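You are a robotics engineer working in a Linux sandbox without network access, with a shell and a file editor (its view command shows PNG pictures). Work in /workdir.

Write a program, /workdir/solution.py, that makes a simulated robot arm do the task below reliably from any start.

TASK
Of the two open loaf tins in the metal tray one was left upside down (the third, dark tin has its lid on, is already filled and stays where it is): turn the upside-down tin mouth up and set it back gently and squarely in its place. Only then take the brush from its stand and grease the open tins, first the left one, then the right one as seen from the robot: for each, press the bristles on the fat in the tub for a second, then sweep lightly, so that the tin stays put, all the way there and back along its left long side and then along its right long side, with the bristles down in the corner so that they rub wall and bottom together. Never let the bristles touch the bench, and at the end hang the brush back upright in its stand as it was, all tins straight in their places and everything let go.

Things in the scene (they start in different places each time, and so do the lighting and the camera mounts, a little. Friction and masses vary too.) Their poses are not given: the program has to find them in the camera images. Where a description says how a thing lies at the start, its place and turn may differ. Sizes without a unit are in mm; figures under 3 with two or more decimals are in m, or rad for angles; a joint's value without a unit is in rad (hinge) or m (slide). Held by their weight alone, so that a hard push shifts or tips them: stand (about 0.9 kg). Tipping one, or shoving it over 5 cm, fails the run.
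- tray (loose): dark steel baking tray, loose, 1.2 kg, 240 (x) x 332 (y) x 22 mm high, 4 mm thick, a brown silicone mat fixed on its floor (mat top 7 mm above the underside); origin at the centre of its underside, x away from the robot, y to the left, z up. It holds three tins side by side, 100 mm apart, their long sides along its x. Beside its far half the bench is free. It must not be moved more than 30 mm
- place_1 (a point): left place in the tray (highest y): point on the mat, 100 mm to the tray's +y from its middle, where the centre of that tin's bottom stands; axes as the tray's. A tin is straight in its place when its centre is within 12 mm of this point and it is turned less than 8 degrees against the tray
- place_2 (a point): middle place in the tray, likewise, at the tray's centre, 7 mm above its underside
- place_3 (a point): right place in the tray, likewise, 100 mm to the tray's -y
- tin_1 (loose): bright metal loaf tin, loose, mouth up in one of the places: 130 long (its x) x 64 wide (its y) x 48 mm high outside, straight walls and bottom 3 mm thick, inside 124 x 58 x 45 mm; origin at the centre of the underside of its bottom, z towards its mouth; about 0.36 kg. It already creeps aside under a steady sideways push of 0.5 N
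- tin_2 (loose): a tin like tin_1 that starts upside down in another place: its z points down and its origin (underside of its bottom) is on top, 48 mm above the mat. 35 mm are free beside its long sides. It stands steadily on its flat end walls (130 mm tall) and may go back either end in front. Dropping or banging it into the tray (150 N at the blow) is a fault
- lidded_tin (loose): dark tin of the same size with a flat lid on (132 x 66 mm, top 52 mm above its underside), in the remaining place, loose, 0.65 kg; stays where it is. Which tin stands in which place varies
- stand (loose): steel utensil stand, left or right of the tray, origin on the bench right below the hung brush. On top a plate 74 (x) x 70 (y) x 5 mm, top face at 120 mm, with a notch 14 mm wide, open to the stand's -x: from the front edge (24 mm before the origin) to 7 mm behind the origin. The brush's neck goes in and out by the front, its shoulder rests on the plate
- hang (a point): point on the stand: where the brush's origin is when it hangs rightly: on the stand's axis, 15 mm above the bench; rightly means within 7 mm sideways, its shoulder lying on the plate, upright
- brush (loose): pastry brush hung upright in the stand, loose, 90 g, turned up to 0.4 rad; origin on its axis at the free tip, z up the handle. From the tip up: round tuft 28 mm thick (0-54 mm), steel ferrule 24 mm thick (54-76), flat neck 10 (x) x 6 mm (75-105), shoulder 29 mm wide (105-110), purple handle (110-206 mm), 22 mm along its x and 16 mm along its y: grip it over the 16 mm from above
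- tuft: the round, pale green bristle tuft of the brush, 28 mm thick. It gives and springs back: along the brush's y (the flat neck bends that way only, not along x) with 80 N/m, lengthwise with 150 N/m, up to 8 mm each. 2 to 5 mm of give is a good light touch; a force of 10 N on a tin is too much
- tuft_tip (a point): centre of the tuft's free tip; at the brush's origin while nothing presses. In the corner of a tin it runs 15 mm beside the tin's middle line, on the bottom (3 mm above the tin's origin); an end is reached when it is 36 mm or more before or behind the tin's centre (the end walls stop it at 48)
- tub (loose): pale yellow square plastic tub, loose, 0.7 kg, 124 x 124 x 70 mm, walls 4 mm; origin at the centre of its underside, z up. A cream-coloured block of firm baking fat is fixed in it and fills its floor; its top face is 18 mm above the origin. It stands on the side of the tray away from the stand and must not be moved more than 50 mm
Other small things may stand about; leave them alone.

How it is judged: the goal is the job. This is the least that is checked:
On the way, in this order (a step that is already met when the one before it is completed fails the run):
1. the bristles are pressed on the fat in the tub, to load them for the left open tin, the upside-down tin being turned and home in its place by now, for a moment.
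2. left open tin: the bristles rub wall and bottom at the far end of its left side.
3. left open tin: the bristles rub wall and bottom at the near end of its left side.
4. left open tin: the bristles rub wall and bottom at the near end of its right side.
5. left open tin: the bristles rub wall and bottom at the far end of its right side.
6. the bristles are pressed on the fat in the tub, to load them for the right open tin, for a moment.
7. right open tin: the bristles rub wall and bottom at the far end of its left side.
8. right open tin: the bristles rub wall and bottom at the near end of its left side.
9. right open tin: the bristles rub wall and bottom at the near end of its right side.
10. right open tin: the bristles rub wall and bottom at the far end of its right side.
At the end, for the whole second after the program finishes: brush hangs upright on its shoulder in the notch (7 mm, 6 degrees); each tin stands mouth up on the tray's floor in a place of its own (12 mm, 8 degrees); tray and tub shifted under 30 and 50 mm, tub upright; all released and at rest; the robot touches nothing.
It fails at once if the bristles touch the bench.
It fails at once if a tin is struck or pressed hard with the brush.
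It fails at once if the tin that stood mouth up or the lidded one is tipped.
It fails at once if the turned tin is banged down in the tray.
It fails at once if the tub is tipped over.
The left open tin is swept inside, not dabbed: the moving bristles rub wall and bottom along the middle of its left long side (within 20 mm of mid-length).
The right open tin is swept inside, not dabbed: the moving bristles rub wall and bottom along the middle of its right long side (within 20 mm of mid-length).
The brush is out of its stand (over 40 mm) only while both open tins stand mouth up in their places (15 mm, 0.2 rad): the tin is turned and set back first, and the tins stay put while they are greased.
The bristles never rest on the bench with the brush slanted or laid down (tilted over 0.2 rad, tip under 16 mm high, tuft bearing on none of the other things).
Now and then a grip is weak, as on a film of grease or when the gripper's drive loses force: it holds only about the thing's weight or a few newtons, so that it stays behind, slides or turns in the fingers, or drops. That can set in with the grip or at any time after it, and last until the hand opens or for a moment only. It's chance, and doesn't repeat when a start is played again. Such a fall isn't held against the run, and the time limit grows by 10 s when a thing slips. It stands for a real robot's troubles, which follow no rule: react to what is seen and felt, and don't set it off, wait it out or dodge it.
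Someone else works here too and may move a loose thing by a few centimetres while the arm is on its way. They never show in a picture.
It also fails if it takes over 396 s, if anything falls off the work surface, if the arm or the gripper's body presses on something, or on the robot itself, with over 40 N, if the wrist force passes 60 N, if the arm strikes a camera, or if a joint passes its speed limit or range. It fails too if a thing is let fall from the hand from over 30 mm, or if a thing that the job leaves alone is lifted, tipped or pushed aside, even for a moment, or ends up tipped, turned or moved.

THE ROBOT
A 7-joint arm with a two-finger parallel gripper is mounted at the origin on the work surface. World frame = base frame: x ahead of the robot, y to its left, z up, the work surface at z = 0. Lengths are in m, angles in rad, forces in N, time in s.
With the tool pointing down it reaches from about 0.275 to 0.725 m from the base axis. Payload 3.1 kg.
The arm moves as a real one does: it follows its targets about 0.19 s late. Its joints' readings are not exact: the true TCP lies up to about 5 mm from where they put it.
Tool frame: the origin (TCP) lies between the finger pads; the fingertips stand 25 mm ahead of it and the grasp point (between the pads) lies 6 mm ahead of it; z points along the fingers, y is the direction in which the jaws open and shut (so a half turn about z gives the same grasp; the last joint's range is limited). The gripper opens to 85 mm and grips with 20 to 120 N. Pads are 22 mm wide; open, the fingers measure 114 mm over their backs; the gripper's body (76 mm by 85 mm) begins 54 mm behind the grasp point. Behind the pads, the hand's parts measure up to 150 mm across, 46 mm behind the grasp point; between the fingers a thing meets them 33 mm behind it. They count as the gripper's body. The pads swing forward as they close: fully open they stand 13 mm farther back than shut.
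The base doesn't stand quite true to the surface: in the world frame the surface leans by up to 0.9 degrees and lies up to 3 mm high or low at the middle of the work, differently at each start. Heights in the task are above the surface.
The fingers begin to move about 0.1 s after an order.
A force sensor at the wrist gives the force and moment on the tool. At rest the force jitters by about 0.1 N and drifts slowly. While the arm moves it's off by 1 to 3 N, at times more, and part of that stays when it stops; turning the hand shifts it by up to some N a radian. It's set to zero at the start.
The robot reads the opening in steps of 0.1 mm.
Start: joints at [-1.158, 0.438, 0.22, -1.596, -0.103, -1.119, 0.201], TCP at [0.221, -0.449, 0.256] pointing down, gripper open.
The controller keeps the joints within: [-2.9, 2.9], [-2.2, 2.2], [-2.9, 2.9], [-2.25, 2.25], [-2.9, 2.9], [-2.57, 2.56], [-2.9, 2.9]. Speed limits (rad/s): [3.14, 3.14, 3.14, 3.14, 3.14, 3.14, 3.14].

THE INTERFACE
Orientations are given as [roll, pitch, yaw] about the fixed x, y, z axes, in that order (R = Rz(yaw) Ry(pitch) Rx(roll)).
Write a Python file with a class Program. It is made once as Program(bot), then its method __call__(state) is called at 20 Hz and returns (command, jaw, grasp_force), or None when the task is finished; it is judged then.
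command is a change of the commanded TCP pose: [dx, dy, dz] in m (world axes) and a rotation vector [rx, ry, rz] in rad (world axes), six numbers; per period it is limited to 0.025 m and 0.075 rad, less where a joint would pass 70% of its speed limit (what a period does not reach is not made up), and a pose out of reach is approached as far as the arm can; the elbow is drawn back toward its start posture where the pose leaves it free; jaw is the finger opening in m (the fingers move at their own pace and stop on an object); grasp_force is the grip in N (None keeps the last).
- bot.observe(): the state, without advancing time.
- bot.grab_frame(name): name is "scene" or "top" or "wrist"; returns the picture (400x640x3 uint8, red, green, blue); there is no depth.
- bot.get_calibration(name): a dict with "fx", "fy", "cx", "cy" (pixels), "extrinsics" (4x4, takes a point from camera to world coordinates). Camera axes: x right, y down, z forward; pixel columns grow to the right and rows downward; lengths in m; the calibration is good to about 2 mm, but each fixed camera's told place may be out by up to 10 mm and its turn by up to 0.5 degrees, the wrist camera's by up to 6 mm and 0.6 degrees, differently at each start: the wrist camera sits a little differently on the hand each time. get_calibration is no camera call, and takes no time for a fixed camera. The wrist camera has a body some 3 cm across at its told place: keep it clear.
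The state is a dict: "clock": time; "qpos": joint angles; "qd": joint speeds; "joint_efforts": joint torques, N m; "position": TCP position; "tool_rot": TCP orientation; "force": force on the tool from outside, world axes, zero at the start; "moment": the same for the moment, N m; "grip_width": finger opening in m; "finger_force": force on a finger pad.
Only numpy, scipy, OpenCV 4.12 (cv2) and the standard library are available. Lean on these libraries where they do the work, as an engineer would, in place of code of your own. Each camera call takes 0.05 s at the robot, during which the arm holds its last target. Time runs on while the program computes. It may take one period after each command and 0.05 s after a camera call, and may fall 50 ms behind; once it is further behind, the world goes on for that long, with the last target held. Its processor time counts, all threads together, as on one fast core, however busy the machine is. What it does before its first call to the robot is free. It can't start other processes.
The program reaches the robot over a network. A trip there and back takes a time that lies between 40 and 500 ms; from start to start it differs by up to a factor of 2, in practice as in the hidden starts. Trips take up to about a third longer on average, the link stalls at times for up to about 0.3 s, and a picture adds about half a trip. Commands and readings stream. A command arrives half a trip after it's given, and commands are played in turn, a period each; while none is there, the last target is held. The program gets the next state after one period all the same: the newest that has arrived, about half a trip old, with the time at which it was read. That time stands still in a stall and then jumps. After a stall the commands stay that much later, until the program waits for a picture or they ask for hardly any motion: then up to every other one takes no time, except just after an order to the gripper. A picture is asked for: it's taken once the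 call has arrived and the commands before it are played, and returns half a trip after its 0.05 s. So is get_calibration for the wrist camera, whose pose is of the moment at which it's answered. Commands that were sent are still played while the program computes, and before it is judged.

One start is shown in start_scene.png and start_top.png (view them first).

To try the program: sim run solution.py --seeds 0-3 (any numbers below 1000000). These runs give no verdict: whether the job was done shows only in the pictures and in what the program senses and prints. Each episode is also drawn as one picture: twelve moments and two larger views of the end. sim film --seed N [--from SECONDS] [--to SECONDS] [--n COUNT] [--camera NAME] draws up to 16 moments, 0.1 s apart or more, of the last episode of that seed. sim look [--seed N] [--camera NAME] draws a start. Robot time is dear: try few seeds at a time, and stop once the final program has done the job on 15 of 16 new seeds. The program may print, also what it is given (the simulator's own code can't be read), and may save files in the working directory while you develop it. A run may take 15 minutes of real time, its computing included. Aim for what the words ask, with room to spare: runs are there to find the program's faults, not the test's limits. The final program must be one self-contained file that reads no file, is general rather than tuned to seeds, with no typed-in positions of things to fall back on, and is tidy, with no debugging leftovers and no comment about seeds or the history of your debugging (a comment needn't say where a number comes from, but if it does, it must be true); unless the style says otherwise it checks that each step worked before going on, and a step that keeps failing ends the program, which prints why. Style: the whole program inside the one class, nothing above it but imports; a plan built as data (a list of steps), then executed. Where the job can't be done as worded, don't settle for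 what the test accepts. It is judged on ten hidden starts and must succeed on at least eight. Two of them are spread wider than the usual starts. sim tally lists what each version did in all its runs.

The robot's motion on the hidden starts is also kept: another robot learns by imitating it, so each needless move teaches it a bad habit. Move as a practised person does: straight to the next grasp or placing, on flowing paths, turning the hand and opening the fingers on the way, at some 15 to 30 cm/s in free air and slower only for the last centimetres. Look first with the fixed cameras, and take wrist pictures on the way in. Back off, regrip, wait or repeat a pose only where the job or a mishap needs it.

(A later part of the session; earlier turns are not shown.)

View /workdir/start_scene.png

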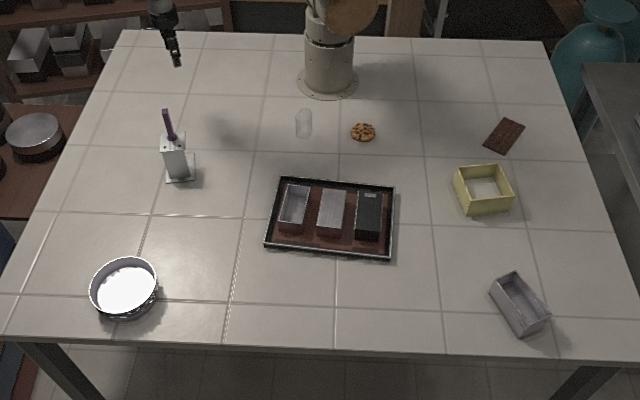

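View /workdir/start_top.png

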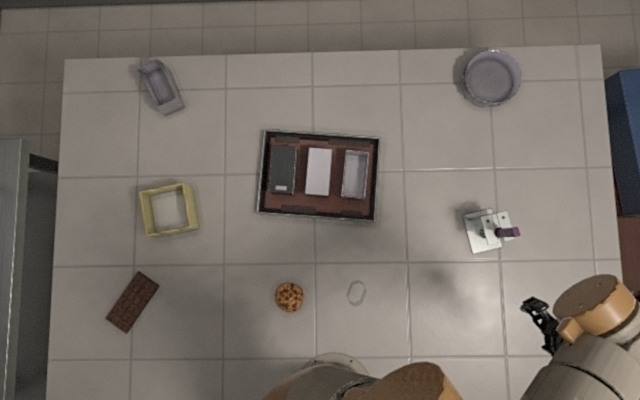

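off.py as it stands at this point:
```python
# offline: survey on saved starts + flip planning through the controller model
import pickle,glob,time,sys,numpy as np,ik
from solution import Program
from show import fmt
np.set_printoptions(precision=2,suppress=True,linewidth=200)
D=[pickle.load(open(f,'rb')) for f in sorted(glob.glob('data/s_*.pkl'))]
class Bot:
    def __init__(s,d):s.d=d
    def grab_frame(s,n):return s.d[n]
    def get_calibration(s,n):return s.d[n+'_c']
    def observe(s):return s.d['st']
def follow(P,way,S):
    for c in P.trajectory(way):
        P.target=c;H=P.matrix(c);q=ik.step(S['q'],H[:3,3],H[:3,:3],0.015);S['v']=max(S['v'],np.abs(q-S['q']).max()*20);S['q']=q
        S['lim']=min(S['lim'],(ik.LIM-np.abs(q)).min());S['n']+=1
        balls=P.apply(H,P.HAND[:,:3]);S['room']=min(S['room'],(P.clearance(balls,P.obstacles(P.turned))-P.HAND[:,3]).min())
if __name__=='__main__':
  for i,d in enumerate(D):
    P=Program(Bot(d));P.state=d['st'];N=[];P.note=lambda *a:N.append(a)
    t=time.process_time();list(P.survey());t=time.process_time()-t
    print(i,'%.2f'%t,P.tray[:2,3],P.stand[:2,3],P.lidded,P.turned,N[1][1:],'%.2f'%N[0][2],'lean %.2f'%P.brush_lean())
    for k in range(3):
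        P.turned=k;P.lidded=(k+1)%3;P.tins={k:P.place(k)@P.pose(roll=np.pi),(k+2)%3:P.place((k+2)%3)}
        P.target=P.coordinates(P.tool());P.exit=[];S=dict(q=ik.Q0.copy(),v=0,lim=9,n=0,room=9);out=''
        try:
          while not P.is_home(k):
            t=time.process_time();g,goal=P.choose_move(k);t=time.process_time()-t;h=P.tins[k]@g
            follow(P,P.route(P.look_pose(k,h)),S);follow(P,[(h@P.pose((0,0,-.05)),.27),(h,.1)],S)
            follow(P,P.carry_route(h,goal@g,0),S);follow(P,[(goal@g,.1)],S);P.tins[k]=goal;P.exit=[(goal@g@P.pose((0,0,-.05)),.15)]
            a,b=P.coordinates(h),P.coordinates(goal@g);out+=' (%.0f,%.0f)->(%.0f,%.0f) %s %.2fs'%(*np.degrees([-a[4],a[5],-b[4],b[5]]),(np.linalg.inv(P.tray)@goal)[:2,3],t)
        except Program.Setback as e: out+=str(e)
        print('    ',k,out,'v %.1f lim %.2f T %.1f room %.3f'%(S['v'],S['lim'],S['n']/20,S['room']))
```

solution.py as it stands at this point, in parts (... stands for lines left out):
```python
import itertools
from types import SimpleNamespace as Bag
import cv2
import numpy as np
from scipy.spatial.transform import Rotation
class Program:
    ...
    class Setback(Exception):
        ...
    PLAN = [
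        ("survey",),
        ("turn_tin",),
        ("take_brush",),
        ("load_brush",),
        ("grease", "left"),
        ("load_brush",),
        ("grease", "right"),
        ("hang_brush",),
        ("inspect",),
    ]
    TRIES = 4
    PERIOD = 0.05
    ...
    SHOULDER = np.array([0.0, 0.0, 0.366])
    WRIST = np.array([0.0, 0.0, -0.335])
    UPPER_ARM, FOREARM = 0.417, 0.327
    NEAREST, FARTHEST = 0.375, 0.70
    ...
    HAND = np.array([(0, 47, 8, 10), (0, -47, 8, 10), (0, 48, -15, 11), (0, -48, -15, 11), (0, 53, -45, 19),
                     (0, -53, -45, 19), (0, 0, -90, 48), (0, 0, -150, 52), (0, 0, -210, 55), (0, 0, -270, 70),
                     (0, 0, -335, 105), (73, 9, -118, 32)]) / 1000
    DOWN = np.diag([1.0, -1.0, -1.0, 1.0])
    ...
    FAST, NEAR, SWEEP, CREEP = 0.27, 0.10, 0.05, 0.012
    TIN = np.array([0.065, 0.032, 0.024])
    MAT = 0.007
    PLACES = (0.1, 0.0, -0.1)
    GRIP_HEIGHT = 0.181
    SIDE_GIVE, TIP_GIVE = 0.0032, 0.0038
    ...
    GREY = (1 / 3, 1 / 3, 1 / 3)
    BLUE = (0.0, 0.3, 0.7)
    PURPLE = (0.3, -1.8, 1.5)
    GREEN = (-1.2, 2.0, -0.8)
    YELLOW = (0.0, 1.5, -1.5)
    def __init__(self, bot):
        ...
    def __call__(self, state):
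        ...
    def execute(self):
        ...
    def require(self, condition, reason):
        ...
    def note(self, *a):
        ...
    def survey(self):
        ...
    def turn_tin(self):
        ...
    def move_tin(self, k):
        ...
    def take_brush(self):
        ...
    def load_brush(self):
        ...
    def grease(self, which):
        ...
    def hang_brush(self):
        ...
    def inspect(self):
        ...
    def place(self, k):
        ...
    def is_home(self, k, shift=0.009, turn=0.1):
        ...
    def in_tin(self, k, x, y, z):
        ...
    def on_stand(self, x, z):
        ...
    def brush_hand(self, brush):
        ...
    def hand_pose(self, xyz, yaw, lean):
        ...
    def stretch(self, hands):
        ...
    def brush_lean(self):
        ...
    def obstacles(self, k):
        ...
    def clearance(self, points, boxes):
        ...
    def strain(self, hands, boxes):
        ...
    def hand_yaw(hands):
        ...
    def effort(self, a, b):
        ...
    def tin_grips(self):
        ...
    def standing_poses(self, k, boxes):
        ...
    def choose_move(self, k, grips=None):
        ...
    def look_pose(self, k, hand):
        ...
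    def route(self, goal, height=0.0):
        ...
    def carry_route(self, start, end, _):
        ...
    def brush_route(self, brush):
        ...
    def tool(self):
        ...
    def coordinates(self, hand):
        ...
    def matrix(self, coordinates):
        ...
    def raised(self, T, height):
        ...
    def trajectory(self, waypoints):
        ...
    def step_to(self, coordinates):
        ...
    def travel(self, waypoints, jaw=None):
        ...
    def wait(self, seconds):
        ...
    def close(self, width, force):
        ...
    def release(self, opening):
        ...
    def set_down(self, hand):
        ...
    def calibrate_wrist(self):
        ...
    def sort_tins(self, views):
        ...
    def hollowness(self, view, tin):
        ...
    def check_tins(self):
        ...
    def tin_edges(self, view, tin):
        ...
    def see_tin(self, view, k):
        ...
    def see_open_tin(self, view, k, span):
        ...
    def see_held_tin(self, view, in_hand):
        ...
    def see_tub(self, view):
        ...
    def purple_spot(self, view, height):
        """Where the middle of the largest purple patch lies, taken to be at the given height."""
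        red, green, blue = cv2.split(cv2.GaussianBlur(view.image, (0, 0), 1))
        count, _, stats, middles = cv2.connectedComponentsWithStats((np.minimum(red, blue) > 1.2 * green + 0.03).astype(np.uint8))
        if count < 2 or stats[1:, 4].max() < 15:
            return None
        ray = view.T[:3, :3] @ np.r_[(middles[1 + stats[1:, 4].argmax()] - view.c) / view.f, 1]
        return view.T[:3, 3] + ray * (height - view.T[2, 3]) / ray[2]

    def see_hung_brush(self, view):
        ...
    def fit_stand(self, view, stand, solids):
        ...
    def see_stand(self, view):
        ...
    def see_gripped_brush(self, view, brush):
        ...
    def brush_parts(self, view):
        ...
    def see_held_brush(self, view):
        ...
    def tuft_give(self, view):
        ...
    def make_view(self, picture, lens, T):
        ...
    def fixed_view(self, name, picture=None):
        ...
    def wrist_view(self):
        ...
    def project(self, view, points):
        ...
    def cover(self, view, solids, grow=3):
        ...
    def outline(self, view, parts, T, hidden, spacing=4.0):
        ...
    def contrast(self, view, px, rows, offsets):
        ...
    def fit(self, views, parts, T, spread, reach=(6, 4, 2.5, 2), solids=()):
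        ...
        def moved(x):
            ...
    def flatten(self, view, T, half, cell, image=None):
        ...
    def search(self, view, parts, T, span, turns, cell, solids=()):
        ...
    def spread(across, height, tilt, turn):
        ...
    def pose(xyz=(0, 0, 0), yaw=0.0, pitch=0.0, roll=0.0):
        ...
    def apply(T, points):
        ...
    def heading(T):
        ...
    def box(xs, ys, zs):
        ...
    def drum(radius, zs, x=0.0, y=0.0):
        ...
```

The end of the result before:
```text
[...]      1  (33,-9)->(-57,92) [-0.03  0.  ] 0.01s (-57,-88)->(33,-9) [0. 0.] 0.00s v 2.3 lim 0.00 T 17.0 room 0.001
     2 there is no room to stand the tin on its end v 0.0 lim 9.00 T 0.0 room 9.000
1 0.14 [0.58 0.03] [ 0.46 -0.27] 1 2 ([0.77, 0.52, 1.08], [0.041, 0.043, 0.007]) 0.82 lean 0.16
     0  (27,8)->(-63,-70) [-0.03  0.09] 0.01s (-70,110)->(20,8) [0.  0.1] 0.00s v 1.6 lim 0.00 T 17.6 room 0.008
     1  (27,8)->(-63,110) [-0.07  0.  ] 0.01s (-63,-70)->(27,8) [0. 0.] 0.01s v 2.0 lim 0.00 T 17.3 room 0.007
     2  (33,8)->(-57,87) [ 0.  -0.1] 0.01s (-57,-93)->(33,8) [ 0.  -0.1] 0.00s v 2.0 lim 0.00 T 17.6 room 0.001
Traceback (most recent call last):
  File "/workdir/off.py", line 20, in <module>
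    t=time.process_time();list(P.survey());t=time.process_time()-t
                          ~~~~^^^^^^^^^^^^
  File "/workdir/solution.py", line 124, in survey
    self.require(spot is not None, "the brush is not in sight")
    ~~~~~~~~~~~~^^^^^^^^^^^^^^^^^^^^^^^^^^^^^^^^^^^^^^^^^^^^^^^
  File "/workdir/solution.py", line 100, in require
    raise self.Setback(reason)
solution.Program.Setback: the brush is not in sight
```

```bash
cd /workdir; cat > t5.py <<'E'
from off import *
import cv2
ims=[]
for i,d in enumerate(D):
    P=Program(Bot(d));P.white=np.median(d['top'][100:300,100:540].reshape(-1,3),0).astype(np.float32)
    o=[]
    for n in ('top','scene'):
        v=P.fixed_view(n);r,g,b=cv2.split(cv2.GaussianBlur(v.image,(0,0),1.5));m=(np.minimum(r,b)-g)/(g+0.15)
        y,x=np.unravel_index(m.argmax(),m.shape);m2=m.copy();m2[max(y-25,0):y+25,max(x-25,0):x+25]=0
        o+=[(int(x),int(y)),'%.2f %.2f'%(m.max(),m2.max())]
    print(i,*o)
E
python3 t5.py
python3 - <<'E'
import re
s=open('/workdir/off.py').read()
s=s.replace("S['lim']=min(S['lim'],(ik.LIM-np.abs(q)).min());","S['lim']=np.minimum(S['lim'],ik.LIM-np.abs(q));S['e']=max(S.get('e',0),np.linalg.norm(ik.fk(q)[0]-H[:3,3]));")
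s=s.replace("'v %.1f lim %.2f T %.1f room %.3f'%(S['v'],S['lim'],","'v %.1f lim %.2f j%d T %.1f room %.3f'%(S['v'],np.min(S['lim']),np.argmin(S['lim'])+1,")
open('/workdir/off.py','w').write(s)
s=open('/workdir/solution.py').read()
a=s.index('        """Where the middle of the largest purple');b=s.index('        return view.T[:3, 3] + ray')
s=s[:a]+'''        """Where the most purple patch lies, taken to be at the given height."""
        red, green, blue = cv2.split(cv2.GaussianBlur(view.image, (0, 0), 1.5))
        _, purple, _, pixel = cv2.minMaxLoc((np.minimum(red, blue) - green) / (green + 0.15))
        if purple < 0.1:
            return None
        ray = view.T[:3, :3] @ np.r_[(pixel - view.c) / view.f, 1]
'''+s[b:]
open('/workdir/solution.py','w').write(s)
E
OMP_NUM_THREADS=1 python3 off.py
```

```text
0 (499, 212) 0.31 0.07 (158, 123) 0.16 0.10
1 (438, 209) 0.22 0.07 (210, 154) 0.20 0.17
2 (172, 199) 0.19 0.06 (463, 136) 0.26 0.17
3 (467, 240) 0.34 0.09 (209, 130) 0.26 0.23
4 (486, 169) 0.29 0.11 (155, 163) 0.12 0.08
5 (178, 251) 0.17 0.06 (449, 111) 0.20 0.17
6 (166, 232) 0.28 0.09 (443, 148) 0.12 0.09
7 (488, 248) 0.32 0.10 (182, 107) 0.23 0.19
8 (507, 238) 0.28 0.06 (148, 128) 0.23 0.14
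9 (177, 263) 0.28 0.07 (443, 109) 0.12 0.07
10 (515, 216) 0.30 0.10 (155, 146) 0.18 0.09
11 (190, 234) 0.19 0.09 (431, 107) 0.09 0.09
12 (452, 246) 0.22 0.07 (215, 130) 0.11 0.10
13 (190, 183) 0.11 0.06 (442, 156) 0.22 0.11
14 (140, 222) 0.33 0.09 (479, 120) 0.17 0.15
15 (195, 234) 0.21 0.06 (435, 115) 0.23 0.19
16 (158, 197) 0.14 0.03 (473, 146) 0.14 0.03
17 (218, 240) 0.34 0.08 (415, 129) 0.24 0.06
18 (141, 226) 0.23 0.10 (478, 132) 0.21 0.20
19 (156, 219) 0.32 0.13 (477, 125) 0.14 0.07
20 (474, 219) 0.30 0.06 (178, 150) 0.27 0.22
21 (143, 191) 0.31 0.05 (475, 138) 0.23 0.20
22 (499, 211) 0.29 0.10 (164, 128) 0.21 0.19
23 (149, 190) 0.28 0.11 (488, 153) 0.16 0.12
0 0.22 [ 0.61 -0.05] [ 0.47 -0.43] 2 0 ([1.1, 0.9, 0.45], [0.008, 0.03, 0.061]) 0.85 lean 0.06
     0  (33,-9)->(-57,-88) [-0.07  0.1 ] 0.01s (-57,92)->(33,-9) [0.  0.1] 0.00s v 2.2 lim 0.00 j4 T 17.4 room 0.008
     1  (33,-9)->(-57,92) [-0.03  0.  ] 0.01s (-57,-88)->(33,-9) [0. 0.] 0.01s v 2.3 lim 0.00 j4 T 17.0 room 0.007
     2 there is no room to stand the tin on its end v 0.0 lim 9.00 j1 T 0.0 room 9.000
1 0.13 [0.58 0.03] [ 0.47 -0.27] 1 2 ([0.77, 0.52, 1.08], [0.041, 0.043, 0.007]) 0.82 lean 0.16
     0  (27,8)->(-63,-70) [-0.03  0.09] 0.01s (-70,110)->(20,8) [0.  0.1] 0.01s v 1.6 lim 0.00 j4 T 17.6 room 0.008
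     1  (27,8)->(-63,110) [-0.07  0.  ] 0.01s (-63,-70)->(27,8) [0. 0.] 0.01s v 2.0 lim 0.00 j4 T 17.3 room 0.007
     2  (33,8)->(-57,87) [ 0.  -0.1] 0.01s (-57,-93)->(33,8) [ 0.  -0.1] 0.00s v 2.0 lim 0.00 j4 T 17.6 room 0.001
2 0.13 [0.68 0.02] [0.5  0.37] 0 2 ([0.35, 0.61, 0.84], [0.096, 0.046, 0.013]) 0.86 lean 0.18
     0 there is no room to stand the tin on its end v 0.0 lim 9.00 j1 T 0.0 room 9.000
     1  (45,-8)->(-45,-86) [-0.07  0.  ] 0.01s (-45,94)->(45,-8) [0. 0.] 0.00s v 1.9 lim 0.00 j4 T 17.2 room 0.006
     2  (39,-8)->(-51,82) [-0.07 -0.1 ] 0.01s (-51,-98)->(39,-8) [-0.  -0.1] 0.01s v 2.4 lim 0.05 j4 T 17.0 room 0.009
3 0.14 [0.65 0.02] [ 0.39 -0.34] 0 1 ([0.48, 1.04, 0.69], [0.057, 0.012, 0.045]) 0.81 lean 0.12
     0  (39,1)->(-51,-77) [-0.07  0.1 ] 0.01s (-51,103)->(39,1) [0.  0.1] 0.01s v 2.3 lim 0.00 j4 T 17.5 room 0.007
     1  (39,1)->(-51,-89) [-0.07 -0.  ] 0.01s (-51,91)->(39,1) [-0. -0.] 0.00s v 2.3 lim 0.00 j4 T 17.2 room 0.007
     2  (39,1)->(-51,-100) [-0.07 -0.1 ] 0.01s (-51,80)->(39,1) [ 0.  -0.1] 0.00s v 1.7 lim 0.00 j4 T 17.0 room 0.009
4 0.14 [ 0.66 -0.07] [ 0.58 -0.39] 1 2 ([0.77, 0.37, 1.21], [0.034, 0.07, 0.008]) 0.72 lean 0.20
     0  (45,-8)->(-45,-87) [-0.07  0.09] 0.01s (-51,93)->(39,-8) [0.  0.1] 0.01s v 2.1 lim 0.00 j4 T 17.3 room 0.006
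     1  (45,-8)->(-45,-98) [-0.07 -0.  ] 0.01s (-51,82)->(39,-8) [ 0. -0.] 0.01s v 2.0 lim 0.01 j4 T 16.9 room 0.006
     2 there is no room to stand the tin on its end v 0.0 lim 9.00 j1 T 0.0 room 9.000
5 0.14 [ 0.55 -0.07] [0.37 0.34] 2 0 ([1.01, 0.73, 0.32], [0.011, 0.038, 0.079]) 0.68 lean 0.00
     0  (20,-4)->(-70,-106) [-0.07  0.1 ] 0.01s (-70,74)->(20,-4) [0.  0.1] 0.00s v 1.6 lim 0.00 j4 T 17.3 room 0.008
     1  (20,-4)->(-70,-106) [-0.07  0.  ] 0.01s (-70,74)->(20,-4) [-0.  0.] 0.01s v 1.6 lim 0.00 j4 T 17.0 room 0.003
     2  (27,-4)->(-63,63) [-0.07 -0.09] 0.01s (-70,-117)->(20,-4) [-0.  -0.1] 0.00s v 1.5 lim 0.00 j4 T 16.7 room -0.007
6 0.15 [0.53 0.08] [0.42 0.37] 0 2 ([0.43, 0.87, 0.85], [0.075, 0.028, 0.009]) 0.83 lean 0.00
     0  (27,-2)->(-63,-103) [ 0.04 -0.22] 0.01s (-63,77)->(27,-2) [0.  0.1] 0.01s v 2.5 lim 0.00 j4 T 17.6 room 0.008
     1  (20,-2)->(-70,-103) [ 0.04 -0.22] 0.01s (70,-103)->(-20,-2) [-0.  0.] 0.00s v 1.7 lim 0.00 j4 T 17.6 room 0.008
     2  (-20,-2)->(70,88) [ 0.04 -0.1 ] 0.01s (70,-92)->(-20,-2) [ 0.  -0.1] 0.00s v 1.8 lim 0.15 j4 T 18.4 room -0.012
7 0.14 [ 0.56 -0.02] [ 0.39 -0.38] 0 1 ([0.5, 1.19, 0.92], [0.062, 0.009, 0.049]) 0.81 lean 0.00
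     0 there is no room to stand the tin on its end v 0.0 lim 9.00 j1 T 0.0 room 9.000
     1  (20,-5)->(-70,-84) [-0.04 -0.  ] 0.01s (-70,96)->(20,-5) [ 0. -0.] 0.00s v 1.6 lim 0.00 j4 T 17.2 room -0.002
     2 there is no room to stand the tin on its end v 0.0 lim 9.00 j1 T 0.0 room 9.000
8 0.13 [0.58 0.02] [ 0.4  -0.44] 2 1 ([0.68, 0.86, 0.32], [0.035, 0.011, 0.073]) 0.80 lean 0.08
     0  (27,5)->(-63,-74) [-0.07  0.09] 0.01s (-70,106)->(20,5) [-0.   0.1] 0.00s v 1.6 lim 0.00 j4 T 17.5 room 0.008
     1  (27,5)->(-63,-85) [-0.07 -0.  ] 0.01s (-63,95)->(27,5) [ 0. -0.] 0.01s v 1.8 lim 0.00 j4 T 17.2 room 0.008
     2  (27,5)->(-63,-96) [ 0.  -0.1] 0.01s (-63,84)->(27,5) [-0.  -0.1] 0.00s v 1.7 lim 0.00 j4 T 17.1 room 0.008
9 0.14 [0.63 0.11] [0.34 0.33] 0 2 ([0.33, 1.02, 1.2], [0.114, 0.033, 0.007]) 0.78 lean 0.08
     0  (39,5)->(-51,106) [-0.07  0.09] 0.02s (-51,-74)->(39,5) [0.  0.1] 0.00s v 3.2 lim 0.00 j4 T 17.7 room 0.007
     1  (33,5)->(-57,-85) [-0.07 -0.  ] 0.01s (-57,95)->(33,5) [-0.  0.] 0.00s v 2.1 lim 0.00 j4 T 17.4 room 0.008
     2  (33,5)->(-57,-85) [-0.07 -0.09] 0.01s (-57,95)->(33,5) [-0.  -0.1] 0.00s v 1.8 lim 0.00 j4 T 17.2 room 0.009
10 0.14 [ 0.45 -0.07] [ 0.45 -0.46] 1 0 ([1.1, 0.52, 0.99], [0.008, 0.057, 0.051]) 0.92 lean 0.00
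     0  (-27,-9)->(63,-87) [0.04 0.1 ] 0.01s (57,93)->(-33,-9) [-0.   0.1] 0.00s v 2.6 lim 0.00 j4 T 17.6 room 0.008
     1  (-27,-9)->(63,59) [0. 0.] 0.01s (63,-121)->(-27,-9) [0. 0.] 0.00s v 4.5 lim 0.00 j4 T 17.4 room 0.008
     2  (-27,-9)->(63,59) [ 0.   -0.09] 0.01s (63,-121)->(-27,-9) [ 0.  -0.1] 0.01s v 3.1 lim 0.00 j4 T 17.1 room 0.009
11 0.14 [0.68 0.05] [0.39 0.31] 0 2 ([0.47, 0.88, 0.97], [0.049, 0.042, 0.009]) 0.85 lean 0.18
     0 there is no room to stand the tin on its end v 0.0 lim 9.00 j1 T 0.0 room 9.000
     1  (45,-6)->(-45,-85) [-0.07  0.  ] 0.01s (-45,95)->(45,-6) [-0.  0.] 0.00s v 2.0 lim 0.00 j4 T 17.4 room 0.006
     2  (39,-6)->(-51,-96) [-0.07 -0.09] 0.01s (-51,84)->(39,-6) [-0.  -0.1] 0.01s v 1.8 lim 0.03 j4 T 17.1 room 0.009
12 0.14 [ 0.68 -0.06] [ 0.38 -0.31] 1 2 ([0.83, 0.45, 1.21], [0.044, 0.104, 0.012]) 0.76 lean 0.24
     0  (45,-6)->(-45,95) [-0.07  0.09] 0.01s (-45,-85)->(45,-6) [0.  0.1] 0.00s v 5.5 lim 0.00 j4 T 17.5 room 0.006
     1  (45,-6)->(-45,-96) [-0.07 -0.  ] 0.01s (-45,84)->(45,-6) [0. 0.] 0.01s v 4.0 lim 0.00 j4 T 17.1 room 0.006
     2  (45,-6)->(-45,-107) [-0.07 -0.09] 0.01s (-45,73)->(45,-6) [ 0.  -0.1] 0.00s v 1.8 lim 0.06 j4 T 17.1 room 0.009
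13 0.14 [0.66 0.02] [0.55 0.34] 2 1 ([0.81, 1.01, 0.45], [0.039, 0.01, 0.06]) 0.76 lean 0.16
     0 there is no room to stand the tin on its end v 0.0 lim 9.00 j1 T 0.0 room 9.000
     1  (45,-5)->(-45,85) [-0.07 -0.  ] 0.01s (-51,-95)->(39,-5) [-0. -0.] 0.00s v 2.6 lim 0.00 j4 T 17.2 room 0.006
     2  (39,-5)->(-51,-95) [-0.07 -0.1 ] 0.01s (-51,85)->(39,-5) [ 0.  -0.1] 0.01s v 1.8 lim 0.03 j4 T 16.9 room 0.009
14 0.14 [0.64 0.05] [0.41 0.44] 0 2 ([0.43, 0.9, 1.24], [0.082, 0.058, 0.014]) 0.90 lean 0.12
     0  (39,7)->(-51,97) [-0.07  0.09] 0.01s (-57,-83)->(33,7) [0.  0.1] 0.00s v 2.6 lim 0.00 j4 T 17.5 room 0.007
     1  (33,7)->(-57,-83) [-0.07 -0.  ] 0.01s (-57,97)->(33,7) [ 0. -0.] 0.00s v 1.8 lim 0.00 j4 T 17.3 room 0.008
     2  (39,7)->(-51,86) [-0.07 -0.1 ] 0.01s (-51,-94)->(39,7) [ 0.  -0.1] 0.01s v 2.2 lim 0.00 j4 T 16.9 room 0.009
15 0.14 [0.55 0.01] [0.4  0.33] 2 0 ([1.2, 1.07, 0.6], [0.006, 0.047, 0.059]) 0.77 lean 0.22
     0  (27,-8)->(-63,-87) [0.  0.1] 0.01s (-63,93)->(27,-8) [0.  0.1] 0.00s v 2.1 lim 0.00 j4 T 18.1 room 0.008
     1  (20,-8)->(-70,-98) [-0.03  0.  ] 0.02s (-70,82)->(20,-8) [0. 0.] 0.01s v 1.6 lim 0.00 j4 T 17.2 room 0.001
     2  (20,-8)->(-70,-110) [-0.07 -0.1 ] 0.01s (-70,70)->(20,-8) [ 0.  -0.1] 0.01s v 1.6 lim 0.00 j4 T 16.9 room -0.000
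16 0.14 [0.62 0.  ] [0.48 0.42] 1 0 ([0.98, 0.39, 0.74], [0.009, 0.055, 0.033]) 0.69 lean 0.06
     0  (39,-3)->(-51,-81) [0.  0.1] 0.01s (-51,99)->(39,-3) [0.  0.1] 0.01s v 2.2 lim 0.00 j4 T 18.6 room 0.006
     1  (33,-3)->(-57,-93) [-0.04  0.  ] 0.01s (-57,87)->(33,-3) [0. 0.] 0.01s v 1.8 lim 0.00 j4 T 17.1 room 0.008
     2  (33,-3)->(-57,-104) [-0.07 -0.09] 0.01s (-57,76)->(33,-3) [ 0.  -0.1] 0.01s v 1.7 lim 0.02 j4 T 16.9 room 0.009
17 0.16 [0.61 0.02] [0.41 0.26] 1 2 ([0.88, 0.48, 1.19], [0.042, 0.056, 0.007]) 0.84 lean 0.12
     0  (33,-3)->(-57,-82) [-0.03  0.1 ] 0.02s (-57,98)->(33,-3) [0.  0.1] 0.01s v 2.3 lim 0.00 j4 T 17.6 room 0.008
     1  (33,-3)->(-57,-93) [-0.07  0.  ] 0.01s (-63,87)->(27,-3) [0. 0.] 0.01s v 1.8 lim 0.00 j4 T 17.2 room 0.008
     2  (33,-3)->(-57,76) [-0.07 -0.1 ] 0.02s (-63,-104)->(27,-3) [ 0.  -0.1] 0.01s v 1.9 lim 0.00 j4 T 16.9 room 0.009
18 0.15 [0.67 0.12] [0.44 0.44] 1 2 ([0.82, 0.45, 1.09], [0.043, 0.075, 0.007]) 0.71 lean 0.28
     0 there is no room to stand the tin on its end v 0.0 lim 9.00 j1 T 0.0 room 9.000
     1  (45,-8)->(-45,-75) [-0.07 -0.  ] 0.02s (-45,105)->(45,-8) [ 0. -0.] 0.01s v 2.3 lim 0.00 j4 T 17.6 room 0.006
     2  (39,-8)->(-51,-87) [-0.07 -0.1 ] 0.01s (-51,93)->(39,-8) [ 0.  -0.1] 0.01s v 2.1 lim 0.00 j4 T 17.2 room 0.009
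19 0.15 [ 0.49 -0.06] [0.42 0.42] 1 0 ([0.83, 0.33, 1.14], [0.01, 0.064, 0.039]) 0.85 lean 0.00
     0  (-20,-8)->(70,-98) [0.04 0.1 ] 0.01s (70,82)->(-20,-8) [-0.   0.1] 0.01s v 2.6 lim 0.00 j4 T 18.3 room -0.010
     1  (-20,-8)->(70,82) [0.04 0.  ] 0.01s (70,-98)->(-20,-8) [ 0. -0.] 0.00s v 2.0 lim 0.06 j4 T 17.8 room 0.008
     2  (-20,-8)->(70,-109) [ 0.04 -0.1 ] 0.01s (70,71)->(-20,-8) [ 0.  -0.1] 0.01s v 2.3 lim 0.00 j4 T 17.6 room 0.010
20 0.15 [ 0.49 -0.06] [ 0.46 -0.37] 0 1 ([0.57, 1.02, 0.85], [0.046, 0.009, 0.044]) 0.76 lean 0.00
     0  (-20,-8)->(70,-75) [0.03 0.09] 0.01s (63,105)->(-27,-8) [0.  0.1] 0.01s v 2.4 lim 0.00 j4 T 18.3 room 0.008
     1  (-20,-8)->(70,60) [-0.04 -0.  ] 0.01s (70,-120)->(-20,-8) [ 0. -0.] 0.01s v 5.4 lim 0.00 j4 T 17.9 room 0.008
     2  (-20,-8)->(70,-120) [-0.07 -0.1 ] 0.01s (70,60)->(-20,-8) [ 0.  -0.1] 0.01s v 13.6 lim 0.00 j4 T 17.6 room 0.010
21 0.15 [ 0.58 -0.08] [0.51 0.42] 0 2 ([0.39, 0.85, 1.02], [0.07, 0.038, 0.01]) 0.73 lean 0.06
     0 there is no room to stand the tin on its end v 0.0 lim 9.00 j1 T 0.0 room 9.000
     1  (27,1)->(-63,-101) [-0.07 -0.  ] 0.01s (-63,79)->(27,1) [-0. -0.] 0.01s v 1.7 lim 0.00 j4 T 16.9 room 0.008
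     2  (33,1)->(-57,-112) [-0.04 -0.1 ] 0.01s (-57,68)->(33,1) [ 0.  -0.1] 0.01s v 1.6 lim 0.00 j4 T 16.6 room 0.009
22 0.14 [0.59 0.06] [ 0.46 -0.44] 1 0 ([1.15, 0.5, 1.21], [0.008, 0.056, 0.051]) 0.83 lean 0.04
     0  (39,-8)->(-51,-75) [-0.04  0.09] 0.01s (-51,105)->(39,-8) [-0.   0.1] 0.00s v 2.5 lim 0.00 j4 T 17.6 room 0.007
     1  (27,-8)->(-63,-86) [-0.07  0.  ] 0.01s (-63,94)->(27,-8) [0. 0.] 0.01s v 2.2 lim 0.00 j4 T 17.4 room 0.008
     2  (27,-8)->(-63,-75) [-0.07 -0.1 ] 0.01s (-70,105)->(20,-8) [-0.  -0.1] 0.00s v 1.6 lim 0.00 j4 T 17.1 room 0.009
23 0.14 [ 0.61 -0.13] [0.52 0.43] 2 0 ([1.13, 0.82, 0.43], [0.011, 0.05, 0.077]) 0.88 lean 0.12
     0  (33,3)->(-57,81) [-0.07  0.1 ] 0.01s (-63,-99)->(27,3) [0.  0.1] 0.01s v 1.9 lim 0.00 j4 T 17.0 room 0.008
     1  (33,3)->(-57,-110) [-0.07  0.  ] 0.01s (-57,70)->(33,3) [-0.  0.] 0.00s v 1.6 lim 0.02 j4 T 16.9 room 0.008
     2  (45,3)->(-45,-110) [-0.07 -0.1 ] 0.01s (-45,70)->(45,3) [ 0.  -0.1] 0.00s v 2.1 lim 0.00 j4 T 16.4 room 0.009
```

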